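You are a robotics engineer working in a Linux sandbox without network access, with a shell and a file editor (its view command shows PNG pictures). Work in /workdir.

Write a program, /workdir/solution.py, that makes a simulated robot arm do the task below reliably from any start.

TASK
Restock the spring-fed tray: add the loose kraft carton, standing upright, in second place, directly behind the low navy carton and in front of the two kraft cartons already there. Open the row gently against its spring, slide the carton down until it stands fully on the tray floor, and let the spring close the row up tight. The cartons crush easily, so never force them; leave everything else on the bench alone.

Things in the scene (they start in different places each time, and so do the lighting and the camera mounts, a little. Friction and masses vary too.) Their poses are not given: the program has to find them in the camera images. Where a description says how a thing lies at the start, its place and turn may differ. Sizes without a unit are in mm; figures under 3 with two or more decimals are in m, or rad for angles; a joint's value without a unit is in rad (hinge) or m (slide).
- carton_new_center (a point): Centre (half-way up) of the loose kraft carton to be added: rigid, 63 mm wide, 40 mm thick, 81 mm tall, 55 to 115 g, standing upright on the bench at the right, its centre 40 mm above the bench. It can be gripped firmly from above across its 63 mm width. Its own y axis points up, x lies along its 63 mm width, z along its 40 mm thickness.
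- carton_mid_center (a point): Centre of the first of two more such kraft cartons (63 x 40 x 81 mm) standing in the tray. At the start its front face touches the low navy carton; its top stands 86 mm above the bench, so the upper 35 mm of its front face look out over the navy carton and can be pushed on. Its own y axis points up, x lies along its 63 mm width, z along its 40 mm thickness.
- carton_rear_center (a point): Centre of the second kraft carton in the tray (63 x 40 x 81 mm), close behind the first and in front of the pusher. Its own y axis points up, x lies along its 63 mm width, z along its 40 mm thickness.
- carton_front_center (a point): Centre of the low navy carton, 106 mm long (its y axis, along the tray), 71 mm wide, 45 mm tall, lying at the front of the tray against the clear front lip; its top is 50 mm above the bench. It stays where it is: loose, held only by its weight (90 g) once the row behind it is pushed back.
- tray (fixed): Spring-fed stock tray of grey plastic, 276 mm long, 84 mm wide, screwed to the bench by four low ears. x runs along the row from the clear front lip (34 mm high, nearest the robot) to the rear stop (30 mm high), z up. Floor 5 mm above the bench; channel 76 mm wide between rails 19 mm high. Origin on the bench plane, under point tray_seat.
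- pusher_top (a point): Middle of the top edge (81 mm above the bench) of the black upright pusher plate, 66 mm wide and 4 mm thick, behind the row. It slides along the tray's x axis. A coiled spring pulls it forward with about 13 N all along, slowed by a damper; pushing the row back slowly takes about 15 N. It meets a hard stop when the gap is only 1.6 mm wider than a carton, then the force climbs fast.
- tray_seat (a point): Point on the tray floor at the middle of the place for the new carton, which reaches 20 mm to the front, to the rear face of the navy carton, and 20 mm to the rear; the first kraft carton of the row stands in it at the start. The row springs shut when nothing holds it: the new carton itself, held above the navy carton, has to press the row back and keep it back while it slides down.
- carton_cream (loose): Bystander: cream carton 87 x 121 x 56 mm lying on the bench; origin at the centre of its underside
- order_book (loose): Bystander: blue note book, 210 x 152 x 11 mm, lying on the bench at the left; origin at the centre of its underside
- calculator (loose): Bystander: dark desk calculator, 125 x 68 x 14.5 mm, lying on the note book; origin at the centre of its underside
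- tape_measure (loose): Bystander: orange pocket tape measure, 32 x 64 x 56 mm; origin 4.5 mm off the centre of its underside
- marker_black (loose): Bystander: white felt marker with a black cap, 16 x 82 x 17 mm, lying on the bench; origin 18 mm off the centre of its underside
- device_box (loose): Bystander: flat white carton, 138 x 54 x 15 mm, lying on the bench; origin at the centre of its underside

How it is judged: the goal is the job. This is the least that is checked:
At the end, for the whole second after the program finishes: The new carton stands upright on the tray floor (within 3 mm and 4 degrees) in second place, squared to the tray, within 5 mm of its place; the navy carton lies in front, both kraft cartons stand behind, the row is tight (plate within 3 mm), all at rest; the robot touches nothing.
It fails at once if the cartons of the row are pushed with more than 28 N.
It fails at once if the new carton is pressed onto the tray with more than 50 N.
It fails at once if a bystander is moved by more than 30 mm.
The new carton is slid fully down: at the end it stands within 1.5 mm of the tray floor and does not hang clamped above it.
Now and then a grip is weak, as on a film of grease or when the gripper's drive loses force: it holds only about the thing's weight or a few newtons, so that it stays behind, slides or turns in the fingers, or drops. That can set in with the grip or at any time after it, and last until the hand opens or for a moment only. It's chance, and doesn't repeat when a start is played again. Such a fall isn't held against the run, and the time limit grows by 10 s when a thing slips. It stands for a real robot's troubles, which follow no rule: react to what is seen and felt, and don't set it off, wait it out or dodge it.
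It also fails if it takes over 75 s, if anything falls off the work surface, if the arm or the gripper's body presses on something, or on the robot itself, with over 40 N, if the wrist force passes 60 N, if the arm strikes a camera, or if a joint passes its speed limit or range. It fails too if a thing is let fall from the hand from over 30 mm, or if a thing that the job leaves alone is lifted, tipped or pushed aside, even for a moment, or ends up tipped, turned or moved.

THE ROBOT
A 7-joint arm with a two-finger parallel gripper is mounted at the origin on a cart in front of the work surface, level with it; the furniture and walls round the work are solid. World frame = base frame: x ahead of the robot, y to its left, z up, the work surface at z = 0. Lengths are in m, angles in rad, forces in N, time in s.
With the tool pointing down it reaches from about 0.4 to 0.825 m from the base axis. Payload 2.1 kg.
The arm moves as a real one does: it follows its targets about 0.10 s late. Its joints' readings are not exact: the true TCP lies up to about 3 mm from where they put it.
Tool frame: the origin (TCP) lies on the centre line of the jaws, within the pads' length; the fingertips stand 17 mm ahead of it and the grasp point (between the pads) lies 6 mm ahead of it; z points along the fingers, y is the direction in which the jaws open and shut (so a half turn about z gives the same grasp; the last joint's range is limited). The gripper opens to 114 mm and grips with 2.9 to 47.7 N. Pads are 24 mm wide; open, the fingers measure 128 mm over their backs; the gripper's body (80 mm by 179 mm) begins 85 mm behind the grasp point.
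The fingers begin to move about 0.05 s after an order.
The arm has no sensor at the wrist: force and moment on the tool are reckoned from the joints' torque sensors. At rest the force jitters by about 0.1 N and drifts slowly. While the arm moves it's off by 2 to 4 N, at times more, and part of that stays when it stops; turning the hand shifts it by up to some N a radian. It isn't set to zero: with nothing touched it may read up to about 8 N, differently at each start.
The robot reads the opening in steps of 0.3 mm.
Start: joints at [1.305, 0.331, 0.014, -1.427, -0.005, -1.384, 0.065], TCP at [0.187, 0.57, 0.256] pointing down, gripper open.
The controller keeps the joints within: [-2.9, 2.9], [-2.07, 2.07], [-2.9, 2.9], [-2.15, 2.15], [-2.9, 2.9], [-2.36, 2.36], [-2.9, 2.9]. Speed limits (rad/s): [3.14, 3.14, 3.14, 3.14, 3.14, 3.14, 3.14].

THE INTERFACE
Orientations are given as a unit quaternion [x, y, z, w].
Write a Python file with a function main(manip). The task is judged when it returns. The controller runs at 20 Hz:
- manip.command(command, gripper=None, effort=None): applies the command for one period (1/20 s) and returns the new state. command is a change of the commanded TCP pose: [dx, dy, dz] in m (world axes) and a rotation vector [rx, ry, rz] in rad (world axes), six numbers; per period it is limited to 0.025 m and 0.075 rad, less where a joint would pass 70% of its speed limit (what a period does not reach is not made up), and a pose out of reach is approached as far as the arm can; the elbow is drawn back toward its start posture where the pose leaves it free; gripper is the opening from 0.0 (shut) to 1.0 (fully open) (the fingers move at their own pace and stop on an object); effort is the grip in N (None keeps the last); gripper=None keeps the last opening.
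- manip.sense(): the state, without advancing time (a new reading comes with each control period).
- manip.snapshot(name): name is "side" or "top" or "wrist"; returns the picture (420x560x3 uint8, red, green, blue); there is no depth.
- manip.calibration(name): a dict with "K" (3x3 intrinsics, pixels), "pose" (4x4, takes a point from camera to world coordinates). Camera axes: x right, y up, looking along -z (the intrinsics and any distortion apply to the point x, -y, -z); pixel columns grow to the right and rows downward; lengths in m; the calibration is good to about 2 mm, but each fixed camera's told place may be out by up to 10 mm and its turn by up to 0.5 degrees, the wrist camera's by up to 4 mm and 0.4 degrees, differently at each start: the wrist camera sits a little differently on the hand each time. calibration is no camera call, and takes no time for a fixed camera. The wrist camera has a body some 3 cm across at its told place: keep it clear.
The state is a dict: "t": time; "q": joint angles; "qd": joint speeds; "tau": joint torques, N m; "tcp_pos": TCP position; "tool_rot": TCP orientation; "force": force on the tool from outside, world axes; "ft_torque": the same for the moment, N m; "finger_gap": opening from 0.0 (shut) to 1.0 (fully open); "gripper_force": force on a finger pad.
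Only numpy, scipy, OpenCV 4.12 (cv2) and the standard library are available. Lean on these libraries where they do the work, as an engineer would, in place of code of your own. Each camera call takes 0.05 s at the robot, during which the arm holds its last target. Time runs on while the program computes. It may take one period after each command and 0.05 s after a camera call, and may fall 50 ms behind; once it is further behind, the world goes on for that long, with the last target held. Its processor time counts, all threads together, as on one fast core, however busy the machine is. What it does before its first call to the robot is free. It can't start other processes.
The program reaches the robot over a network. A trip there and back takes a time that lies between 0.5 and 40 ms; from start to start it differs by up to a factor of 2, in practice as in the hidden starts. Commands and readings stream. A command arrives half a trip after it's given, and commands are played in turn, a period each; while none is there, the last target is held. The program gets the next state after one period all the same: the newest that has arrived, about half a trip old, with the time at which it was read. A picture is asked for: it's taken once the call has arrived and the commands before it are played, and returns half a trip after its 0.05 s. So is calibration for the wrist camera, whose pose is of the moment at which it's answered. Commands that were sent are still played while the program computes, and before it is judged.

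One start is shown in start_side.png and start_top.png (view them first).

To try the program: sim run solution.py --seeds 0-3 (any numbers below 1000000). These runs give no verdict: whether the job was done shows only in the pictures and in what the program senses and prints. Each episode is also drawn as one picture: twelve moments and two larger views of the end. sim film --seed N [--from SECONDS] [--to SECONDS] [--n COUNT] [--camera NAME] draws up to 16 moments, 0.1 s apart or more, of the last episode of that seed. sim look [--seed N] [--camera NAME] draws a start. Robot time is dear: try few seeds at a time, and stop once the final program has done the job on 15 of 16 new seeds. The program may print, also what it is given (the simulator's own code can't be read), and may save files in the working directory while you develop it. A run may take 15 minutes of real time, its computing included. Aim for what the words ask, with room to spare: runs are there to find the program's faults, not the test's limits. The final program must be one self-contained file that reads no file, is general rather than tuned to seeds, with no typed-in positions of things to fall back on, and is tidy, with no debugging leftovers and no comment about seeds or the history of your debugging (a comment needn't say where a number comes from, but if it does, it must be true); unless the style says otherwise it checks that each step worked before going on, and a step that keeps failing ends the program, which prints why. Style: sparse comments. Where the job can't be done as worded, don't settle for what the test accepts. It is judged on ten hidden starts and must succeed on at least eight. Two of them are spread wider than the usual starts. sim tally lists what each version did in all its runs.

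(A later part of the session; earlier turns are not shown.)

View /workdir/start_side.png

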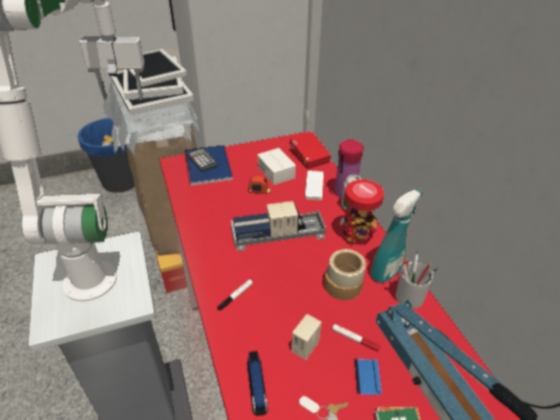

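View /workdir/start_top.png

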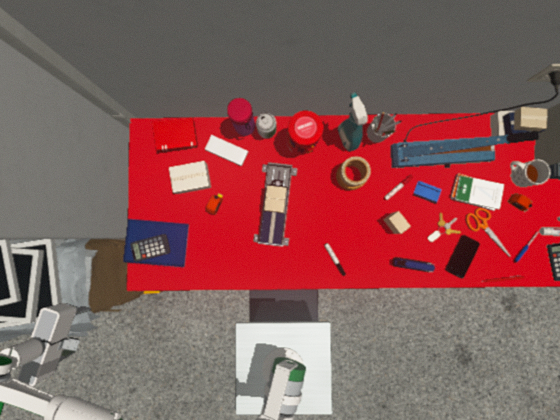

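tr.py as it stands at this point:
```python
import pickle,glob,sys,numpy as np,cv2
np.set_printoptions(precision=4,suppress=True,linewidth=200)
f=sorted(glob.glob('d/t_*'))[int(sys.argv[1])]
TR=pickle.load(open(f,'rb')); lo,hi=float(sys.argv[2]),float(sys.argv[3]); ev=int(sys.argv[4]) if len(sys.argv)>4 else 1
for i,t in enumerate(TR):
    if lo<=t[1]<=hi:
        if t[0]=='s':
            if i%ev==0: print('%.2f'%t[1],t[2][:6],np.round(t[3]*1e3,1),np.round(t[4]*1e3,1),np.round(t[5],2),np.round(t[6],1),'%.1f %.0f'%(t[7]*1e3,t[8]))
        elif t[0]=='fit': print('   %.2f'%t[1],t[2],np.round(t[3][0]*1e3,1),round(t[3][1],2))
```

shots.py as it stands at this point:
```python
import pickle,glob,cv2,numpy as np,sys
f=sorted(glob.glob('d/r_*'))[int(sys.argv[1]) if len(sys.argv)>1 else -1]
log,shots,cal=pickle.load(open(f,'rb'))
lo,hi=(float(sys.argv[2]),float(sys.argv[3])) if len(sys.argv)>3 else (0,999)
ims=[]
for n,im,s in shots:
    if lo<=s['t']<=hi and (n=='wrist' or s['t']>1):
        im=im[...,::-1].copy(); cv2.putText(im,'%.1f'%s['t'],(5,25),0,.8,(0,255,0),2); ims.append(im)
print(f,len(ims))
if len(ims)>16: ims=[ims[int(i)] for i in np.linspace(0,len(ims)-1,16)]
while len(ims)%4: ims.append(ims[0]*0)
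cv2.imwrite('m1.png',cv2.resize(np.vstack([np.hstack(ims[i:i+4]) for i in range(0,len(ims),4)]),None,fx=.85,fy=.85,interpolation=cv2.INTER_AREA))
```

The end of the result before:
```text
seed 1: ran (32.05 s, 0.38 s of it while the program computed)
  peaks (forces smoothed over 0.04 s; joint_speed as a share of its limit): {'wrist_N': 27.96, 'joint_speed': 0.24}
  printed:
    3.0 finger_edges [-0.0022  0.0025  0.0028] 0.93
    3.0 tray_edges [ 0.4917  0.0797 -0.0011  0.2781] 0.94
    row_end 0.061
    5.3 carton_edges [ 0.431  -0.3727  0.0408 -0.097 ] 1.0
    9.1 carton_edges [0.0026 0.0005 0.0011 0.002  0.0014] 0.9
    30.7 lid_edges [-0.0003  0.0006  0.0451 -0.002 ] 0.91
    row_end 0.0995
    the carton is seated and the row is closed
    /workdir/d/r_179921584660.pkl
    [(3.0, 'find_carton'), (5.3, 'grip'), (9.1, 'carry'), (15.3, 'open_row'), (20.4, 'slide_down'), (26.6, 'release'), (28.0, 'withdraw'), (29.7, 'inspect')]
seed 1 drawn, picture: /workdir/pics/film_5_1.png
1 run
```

```bash
cd /workdir; python3 tr.py -1 9 29 3; python3 shots.py
```

View /workdir/m1.png

```text
   9.12 carton_edges [2.6 0.5 1.1 2.  1.4] 0.9
   9.12 lid_edges [ 2.6  0.6  1.  -0.4  2.6] 0.86
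9.33 carry [-182.6 -417.7    0.4] [-183.9 -415.2   -2.2] [ -0.02  -0.04 -21.38] [ 0.3 -0.2 -1.8] 63.2 40
   9.33 lid_edges [ 2.6  0.5  1.  -1.1  2.7] 0.88
9.49 carry [-182.5 -417.8    0.7] [-183.9 -415.2   -0.7] [ -0.03  -0.05 -21.38] [ 0.4 -0.6 -2.4] 63.2 40
   9.54 lid_edges [ 2.6  0.5  1.  -1.   3.6] 0.88
9.66 carry [-183.2 -417.     3.3] [-183.9 -415.2    4.3] [  0.03   0.02 -21.38] [ 1.3 -0.6 -1.9] 63.2 40
   9.76 lid_edges [ 2.6  0.5  1.  -1.8  1.3] 0.87
9.97 carry [-182.9 -417.4   20.5] [-183.9 -415.2   27.7] [ -0.02  -0.04 -21.39] [ 0.3 -1.3 -6.5] 63.2 40
   9.97 lid_edges [ 2.6  0.5  1.  -0.5  4.2] 0.83
10.12 carry [-182.4 -418.1   32. ] [-183.9 -415.2   37.7] [ -0.08  -0.11 -21.38] [ 1.3 -1.4 -3.6] 63.2 40
   10.18 lid_edges [ 2.6  0.5  1.  -1.5  2.4] 0.87
10.29 carry [-183.  -417.3   44.9] [-183.9 -415.2   46.7] [  0.02   0.02 -21.37] [ 1.2 -0.7 -3.9] 63.2 40
   10.39 lid_edges [ 2.6  0.5  1.  -1.4  3.1] 0.88
10.60 carry [-182.5 -417.7   57.3] [-183.9 -415.2   55.7] [ -0.03  -0.05 -21.37] [ 2.8  0.2 -4.8] 63.2 40
   10.60 lid_edges [ 2.6  0.5  1.  -0.7  3.5] 0.87
10.77 carry [-182.5 -417.9   58.4] [-183.9 -415.2   55.7] [ -0.04  -0.06 -21.38] [ 1.8 -1.  -4.6] 63.2 40
10.92 carry [-182.2 -417.9   58.7] [-182.5 -413.3   55.7] [ -0.05  -0.07 -21.4 ] [ 2.3 -0.6 -4.8] 63.2 40
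   11.02 lid_edges [ 2.6  0.5  1.  -0.8  4.4] 0.87
11.22 carry [-172.6 -406.4   59.5] [-165.6 -391.5   55.7] [ -0.14  -0.13 -21.49] [-1.6 -4.1 -3.2] 63.2 40
11.38 carry [-159.2 -388.2   59. ] [-151.9 -373.6   55.7] [ -0.04  -0.1  -20.97] [ 1.6 -1.2 -3. ] 63.2 40
   11.43 lid_edges [ 2.6  0.6  1.  -0.4  3.8] 0.84
11.53 carry [-144.1 -368.4   58.8] [-142.7 -361.7   55.7] [  0.18  -0.05 -19.51] [ 2.  -1.4 -2.9] 63.2 40
11.68 carry [-139.1 -360.4   58.9] [-129.  -343.8   55.7] [ -0.19  -0.03 -19.02] [-1.6 -3.4 -3.6] 63.2 40
11.83 carry [-121.  -338.2   58.5] [-115.2 -325.9   55.7] [  0.04  -0.08 -16.99] [ 0.3 -3.9 -0.9] 63.2 40
   11.83 lid_edges [ 2.6  0.6  1.  -1.4  3. ] 0.85
11.99 carry [-111.  -325.9   58.6] [-106.2 -313.9   55.7] [ -0.06  -0.13 -15.83] [ 0.6 -3.  -3.3] 63.2 40
12.14 carry [-103.8 -312.8   58.7] [ -95.  -294.9   55.7] [ -0.13   0.   -15.1 ] [ 0.2 -2.9 -3.3] 63.2 40
   12.24 lid_edges [ 2.6  0.6  1.  -0.7  3. ] 0.84
12.45 carry [ -87.9 -277.3   58.6] [ -85.7 -258.9   55.7] [ -0.19  -0.15 -12.31] [ 1.5 -4.  -2.2] 63.2 40
12.60 carry [ -85.3 -254.3   58.7] [ -81.4 -236.8   55.7] [  0.03   0.11 -10.94] [ 0.2 -2.4 -2.2] 63.2 40
   12.65 lid_edges [ 2.6  0.5  1.  -0.4  2.7] 0.85
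12.77 carry [ -77.3 -229.3   58.7] [ -78.5 -222.    55.7] [ 0.15  0.01 -8.93] [-0.4 -1.2 -2.2] 63.2 40
12.92 carry [ -78.2 -220.7   58.9] [ -74.2 -199.8   55.7] [-0.23 -0.08 -8.68] [ 1.5 -4.8 -3.1] 63.2 40
13.07 carry [ -69.7 -192.5   58.5] [ -69.9 -177.7   55.7] [-0.   -0.16 -6.61] [ 1.3 -2.8 -2.8] 63.2 40
   13.07 lid_edges [2.6 0.6 1.  0.6 3.5] 0.76
13.22 carry [ -67.3 -176.5   58.6] [ -67.  -162.9   55.7] [ 0.   -0.11 -5.31] [ 2.2 -2.5 -2.6] 63.2 40
13.38 carry [ -65.1 -160.6   58.7] [ -62.7 -140.8   55.7] [-0.13 -0.21 -4.77] [ 2.2 -3.7 -2.9] 63.2 40
   13.47 lid_edges [ 2.6  0.5  1.1 -0.2  3.6] 0.82
13.68 carry [ -57.4 -122.5   58.7] [ -55.8 -103.8   55.7] [-0.12 -0.2  -1.87] [ 2.4 -3.3 -2.8] 63.2 40
13.83 carry [-55.3 -98.6  58.5] [-53.6 -81.5  55.7] [ 0.01  0.11 -0.86] [ 1.4 -3.5 -3.4] 63.2 40
   13.88 lid_edges [2.6 0.5 1.  0.4 3.3] 0.82
13.99 carry [-50.2 -75.   58.7] [-53.3 -66.5  55.7] [ 0.04 -0.26  0.37] [ 3.9 -3.6 -2.1] 63.2 40
14.14 carry [-53.9 -65.5  58.7] [-53.3 -44.   55.7] [-0.27 -0.01 -0.51] [ 2.9 -4.5 -2.2] 63.2 40
14.29 carry [-52.7 -38.   58.5] [-53.3 -21.7  55.7] [-0.04  0.02  0.07] [ 0.6 -3.5 -2.6] 63.2 40
   14.29 lid_edges [ 2.6  0.5  1.1 -0.5  3.7] 0.84
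14.45 carry [-51.1 -21.5  58.7] [-53.3  -8.7  55.7] [-0.02 -0.25  0.12] [ 1.7 -2.  -4.1] 63.2 40
14.60 carry [-54.7  -8.9  58.6] [-53.3   1.3  55.7] [-0.07  0.21 -0.36] [ 3.3 -3.1 -3.2] 63.2 40
   14.70 lid_edges [ 2.6  0.5  1.1 -0.5  2.8] 0.87
14.92 carry [-53.2   1.3  58.6] [-53.3   2.5  55.7] [-0.04  0.03  0.19] [ 2.5 -0.  -2.6] 63.2 40
15.07 carry [-53.3   0.3  58.6] [-52.8   2.2  55.5] [-0.04 -0.09  0.04] [ 2.4 -1.6 -2.6] 63.2 40
   15.12 lid_edges [2.6 0.5 1.1 0.  3.5] 0.87
15.22 carry [-52.6  -0.3  58.1] [-52.2   2.1  55.3] [-0.02 -0.07 -0.04] [ 1.8 -2.  -3.3] 63.2 40
15.32 open_r [-51.3  -0.4  58.1] [-51.2   2.1  55.4] [-0.01 -0.13 -0.05] [ 0.1 -0.6  0. ] 63.2 40
15.47 open_r [-48.8  -0.4  58.2] [-48.5   2.1  55.4] [ 0.   -0.09 -0.02] [-0.  -1.6  1.4] 63.2 40
15.62 open_r [-45.6  -0.4  58.2] [-45.8   2.1  55.4] [ 0.   -0.09  0.  ] [-1.7 -1.1 -0. ] 63.2 40
   15.72 lid_edges [ 2.6  0.5  1.1 -0.3  3.2] 0.86
15.93 open_r [-41.4  -0.4  58.1] [-41.3   2.1  55.4] [0.   0.07 0.  ] [-2.3  0.6  0.6] 63.2 40
16.08 open_r [-40.7  -0.3  58.1] [-38.6   2.1  55.4] [0.01 0.37 0.13] [-2.4 -1.2  1.9] 63.2 40
16.23 open_r [-40.7  -0.3  57.6] [-35.9   2.1  55.4] [0.03 0.58 0.1 ] [-6.8 -0.6  5.1] 63.2 40
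   16.33 lid_edges [2.6 0.5 1.1 1.2 4.5] 0.86
16.54 open_r [-40.6  -0.5  56.9] [-31.4   2.1  56.1] [ 0.05  0.6  -0.01] [-11.9   0.7   7.8] 63.2 40
16.69 open_r [-40.5  -0.5  56.8] [-28.7   2.1  56.7] [ 0.06  0.6  -0.02] [-14.6   1.2   9.7] 63.2 40
16.84 open_r [-40.4  -0.5  56.8] [-26.    2.1  57.3] [ 0.07  0.59 -0.02] [-17.1   2.2  11.2] 63.2 40
   16.94 lid_edges [2.6 0.5 1.1 0.7 3.3] 0.86
17.15 open_r [-36.5  -0.5  56.8] [-21.5   2.1  58.3] [0.01 0.16 0.01] [-15.9   2.7   8.1] 63.2 40
17.30 open_r [-34.2  -0.5  56.9] [-18.8   2.1  58.8] [0.   0.09 0.  ] [-15.6   1.7   6. ] 63.2 40
17.45 open_r [-31.6  -0.5  57. ] [-16.1   2.1  59.4] [-0.    0.02 -0.  ] [-14.6   2.    3.9] 63.2 40
   17.55 lid_edges [2.6 0.5 1.  0.4 5.2] 0.84
17.77 open_r [-26.9  -0.5  57.1] [-11.6   2.1  60.2] [-0.01 -0.02 -0.01] [-14.5   2.9   1.5] 63.2 40
17.92 open_r [-24.9  -0.5  57.2] [-8.9  2.1 60.7] [ 0.    0.07 -0.01] [-14.2   2.3   1.5] 63.2 40
18.07 open_r [-22.6  -0.5  57.3] [-6.2  2.1 61.1] [ 0.01  0.1  -0.02] [-15.1   2.2   0.4] 63.2 40
   18.17 lid_edges [2.6 0.5 1.  0.6 6. ] 0.86
18.38 open_r [-18.4  -0.5  57.5] [-1.7  2.1 61.6] [ 0.    0.07 -0.01] [-15.3   0.2   0.7] 63.2 40
18.52 open_r [-16.1  -0.6  57.6] [ 1.   2.1 61.9] [ 0.    0.08 -0.01] [-16.   1.   0.] 63.2 40
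18.68 open_r [-13.6  -0.6  57.7] [ 3.7  2.1 62.1] [ 0.    0.07 -0.01] [-14.4  -0.1  -0.6] 63.2 40
   18.77 lid_edges [ 2.6  0.5  1.  -0.5  6.2] 0.88
18.98 open_r [-9.2 -0.6 57.8] [ 8.2  2.1 62.4] [-0.    0.03 -0.01] [-14.4  -1.4  -0.7] 63.2 40
19.13 open_r [-6.8 -0.6 57.8] [10.9  2.1 62.5] [ 0.    0.05 -0.01] [-15.6  -1.   -1.1] 63.2 40
19.28 open_r [-4.2 -0.6 57.9] [13.6  2.1 62.6] [ 0.    0.04 -0.01] [-14.   -0.7  -1.6] 63.2 40
   19.38 lid_edges [ 2.4  0.5  0.9 -0.2  7.9] 0.83
19.59 open_r [-0.5 -0.6 58. ] [15.7  2.1 62.8] [-0.01 -0.04 -0.02] [-14.5  -1.1  -2.4] 63.2 40
19.74 open_r [ 0.3 -0.6 58.1] [16.6  2.1 62.8] [-0.   -0.02 -0.01] [-15.7  -0.8  -2.4] 63.2 40
19.89 open_r [ 1.2 -0.7 58.1] [17.5  2.1 62.8] [-0.   -0.   -0.01] [-15.5  -1.1  -2.9] 63.2 40
   19.99 lid_edges [ 2.5  0.5  1.   0.9 12.1] 0.84
20.20 open_r [ 1.9 -0.7 58. ] [19.   2.1 62.9] [0.01 0.1  0.01] [-16.7  -0.6  -1.8] 63.2 40
20.35 open_r [ 1.9 -0.7 57.9] [19.9  2.1 63. ] [0.01 0.17 0.01] [-17.8  -0.4  -2. ] 63.2 40
20.60 slide_ [ 1.9 -0.7 57.7] [20.4  2.1 61.9] [0.01 0.2  0.01] [-18.1  -0.6  -0.8] 63.2 40
   20.60 lid_edges [2.6 0.5 1.  3.7 8.9] 0.87
20.77 slide_ [ 2.  -0.7 57.6] [20.2  2.1 61.1] [0.02 0.17 0.01] [-20.1  -0.9   0.6] 63.2 40
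20.92 slide_ [ 2.  -0.7 57.4] [19.   2.1 59.9] [0.03 0.12 0.01] [-22.3  -0.1   1.4] 63.2 40
21.07 slide_ [ 1.8 -0.8 56.9] [17.2  2.1 58.7] [0.01 0.01 0.04] [-22.5   0.5  10.9] 63.2 40
21.22 slide_ [ 1.8 -0.8 56.7] [15.4  2.1 57.5] [-0.02 -0.23  0.04] [-20.4  -0.1  12.3] 63.2 40
   21.22 lid_edges [ 2.6  0.5  1.2  4.4 12. ] 0.88
21.38 slide_ [ 1.8 -0.8 56.6] [14.7  2.1 56.7] [-0.02 -0.33  0.03] [-20.4   0.8  13.7] 63.2 40
21.52 slide_ [ 1.8 -0.8 56.6] [13.7  2.1 55.5] [-0.02 -0.35  0.02] [-19.8   1.   14.5] 63.2 40
21.68 slide_ [ 1.8 -0.8 56.6] [12.9  2.1 54.2] [-0.02 -0.36  0.02] [-19.6   0.9  14.3] 63.2 40
21.82 slide_ [ 1.8 -1.2 55.4] [12.4  2.1 53. ] [-0.06 -0.32  0.  ] [-15.7   1.3  11.4] 63.2 40
   21.82 lid_edges [ 2.6  0.5  1.1  6.2 19.9] 0.87
21.99 slide_ [ 1.7 -1.6 54.3] [12.4  2.3 52.2] [-0.08 -0.24 -0.  ] [-16.2   1.    9.9] 63.2 40
22.14 slide_ [ 1.6 -2.  52.9] [12.4  2.8 51. ] [-0.08 -0.15 -0.04] [-14.2   1.    9.5] 63.2 40
22.29 slide_ [ 1.6 -2.3 51.6] [12.4  3.6 49.8] [-0.07 -0.08 -0.09] [-13.7   0.1  10.5] 63.2 40
22.44 slide_ [ 1.6 -2.4 50.6] [12.5  4.6 48.6] [-0.06 -0.02 -0.11] [-14.3   0.2  10.6] 63.2 40
   22.44 lid_edges [ 2.6  0.4  1.2  6.4 17.1] 0.88
22.60 slide_ [ 1.5 -2.4 49.9] [12.5  5.2 47.8] [-0.03  0.01 -0.13] [-14.9   1.   11.7] 63.2 40
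22.75 slide_ [ 1.6 -2.5 49.3] [12.6  6.3 46.6] [-0.05  0.04 -0.12] [-15.2   0.3  11.9] 63.2 40
22.90 slide_ [ 1.6 -2.5 48.5] [12.7  7.4 45.4] [-0.1   0.05 -0.08] [-15.3  -0.1  13. ] 63.2 40
23.05 slide_ [ 1.6 -2.5 47.4] [12.8  8.4 44.2] [-0.19  0.03 -0.01] [-16.6   1.5  13.4] 63.2 40
   23.05 lid_edges [ 2.6  0.4  1.2  6.4 15.2] 0.89
23.21 slide_ [ 1.6 -2.5 46.6] [12.8  9.1 43.4] [-0.24  0.03  0.02] [-16.    0.9  13.6] 63.2 40
23.36 slide_ [ 1.6 -2.4 45.5] [12.9 10.1 42.2] [-0.21  0.02  0.  ] [-16.3  -0.8  12.8] 63.2 40
23.51 slide_ [ 1.6 -2.1 44.2] [12.9 11.  40.5] [-0.13  0.   -0.03] [-15.8  -1.2  12.5] 63.2 40
23.66 slide_ [ 1.6 -1.6 42. ] [13.  11.6 37.8] [-0.04 -0.   -0.04] [-15.7  -1.8  11.6] 63.2 40
   23.66 lid_edges [2.6 0.4 1.1 2.1 5.4] 0.86
23.82 slide_ [ 1.6 -1.1 40. ] [13.  11.8 36. ] [ 0.    0.   -0.03] [-15.1  -3.3  12.1] 63.2 40
23.98 slide_ [ 1.6 -0.7 37.5] [13.1 11.9 33.3] [ 0.03  0.01 -0.02] [-15.6  -1.3  11.4] 63.2 40
24.12 slide_ [ 1.6 -0.3 34.8] [13.1 11.9 30.6] [ 0.05  0.02 -0.01] [-17.1  -2.2  11.6] 63.2 40
24.27 slide_ [ 1.6 -0.  32.2] [13.2 11.9 27.9] [ 0.04  0.02 -0.01] [-17.3  -0.7  13.6] 63.2 40
   24.27 lid_edges [2.6 0.5 1.1 0.8 3.7] 0.88
24.43 slide_ [ 1.6  0.1 30.2] [13.2 11.9 26.1] [ 0.03  0.02 -0.  ] [-18.3  -0.1  12.8] 63.2 40
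24.58 slide_ [ 1.6  0.2 27.7] [13.2 11.9 23.4] [ 0.02  0.01 -0.  ] [-16.   -0.6  12.2] 63.2 40
24.73 slide_ [ 1.6  0.4 24.9] [13.3 11.9 20.7] [ 0.02  0.01 -0.  ] [-17.   -0.5  13.4] 63.2 40
24.88 slide_ [ 1.6  0.5 22.2] [13.3 11.9 18. ] [0.01 0.01 0.  ] [-16.6  -1.9  14.1] 63.2 40
   24.88 lid_edges [2.6 0.5 1.1 0.3 1.9] 0.91
25.05 slide_ [ 1.6  0.5 20.2] [13.3 11.9 16.2] [0.01 0.01 0.  ] [-16.6  -1.1  12.9] 63.2 40
25.20 slide_ [ 1.6  0.6 17.7] [13.3 11.9 13.5] [0.01 0.   0.  ] [-16.1  -0.1  14.7] 63.2 40
25.35 slide_ [ 1.6  0.6 15. ] [13.3 11.9 10.8] [0.01 0.   0.  ] [-16.    0.2  13.1] 63.2 40
25.50 slide_ [ 1.6  0.6 12.2] [13.4 11.9  8.1] [0. 0. 0.] [-16.4  -0.1  12.6] 63.2 40
   25.50 lid_edges [2.6 0.5 1.1 0.6 4. ] 0.93
25.66 slide_ [ 1.6  0.7 10.2] [13.4 11.9  6.8] [0. 0. 0.] [-16.1  -0.5  12.8] 63.2 40
25.81 slide_ [1.6 0.7 8.7] [13.4 11.9  5.6] [ 0. -0.  0.] [-15.5   0.   13.1] 63.2 40
25.96 slide_ [1.7 0.7 7.5] [13.4 11.9  4.4] [ 0. -0.  0.] [-14.9  -0.3  12.8] 63.2 40
26.11 slide_ [1.7 0.7 6.3] [13.4 11.9  3.2] [ 0. -0.  0.] [-15.9  -1.8  12. ] 63.2 40
   26.11 lid_edges [2.6 0.5 1.1 0.1 3. ] 0.95
26.27 slide_ [1.7 0.7 5.4] [13.4 11.9  2.4] [ 0. -0.  0.] [-16.2  -0.7  12.2] 63.2 40
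26.42 slide_ [1.7 0.7 4.3] [13.4 11.9  1.2] [ 0. -0.  0.] [-16.5  -1.3  11.9] 63.2 40
26.57 slide_ [1.6 0.7 3.8] [13.4 11.9  0. ] [0.01 0.01 0.  ] [-17.7  -1.   17.6] 63.2 40
   26.62 lid_edges [2.6 0.5 1.1 0.3 3.8] 0.97
26.83 releas [1.6 0.7 3.8] [13.3 11.8 -0.4] [0.01 0.01 0.01] [-19.1  -0.7  21.9] 63.2 40
26.98 releas [1.7 0.7 3.8] [12.  10.9 -0.3] [0.03 0.   0.01] [-19.   -0.5  21.4] 63.2 40
27.13 releas [1.7 0.7 3.8] [ 9.2  9.1 -0.1] [ 0.09 -0.02 -0.  ] [-17.4  -0.7  19.8] 63.2 40
27.28 releas [1.6 0.7 3.8] [6.1 7.  0.2] [ 0.13 -0.02 -0.01] [-13.4  -0.5  15.1] 63.2 40
27.43 releas [1.6 0.7 3.8] [3.1 4.9 0.4] [ 0.1 -0.  -0. ] [-9.2 -0.8 10.1] 63.2 40
27.58 releas [0.6 0.6 3.8] [0.7 3.4 0.5] [0.08 0.2  0.06] [-8.2 -0.3  9.8] 63.2 40
27.73 releas [-0.5  0.6  3.8] [-0.   2.9  0.6] [0.08 0.38 0.1 ] [-6.9 -0.3 10.4] 63.2 40
27.88 releas [-0.5  0.6  3.8] [-0.   2.9  0.6] [0.07 0.38 0.1 ] [-6.1 -0.3  9.9] 63.2 40
28.13 withdr [5.9 0.  4.2] [-0.   2.9  0.6] [-0.02 -0.59 -0.09] [ 1.5 -0.2  2.6] 70.6 0
28.28 withdr [ 5.7 -0.   4.1] [-0.   2.9  0.6] [-0.02 -0.57 -0.03] [ 2.  -1.4  2.5] 77.5 0
d/r_179921584660.pkl 42
```

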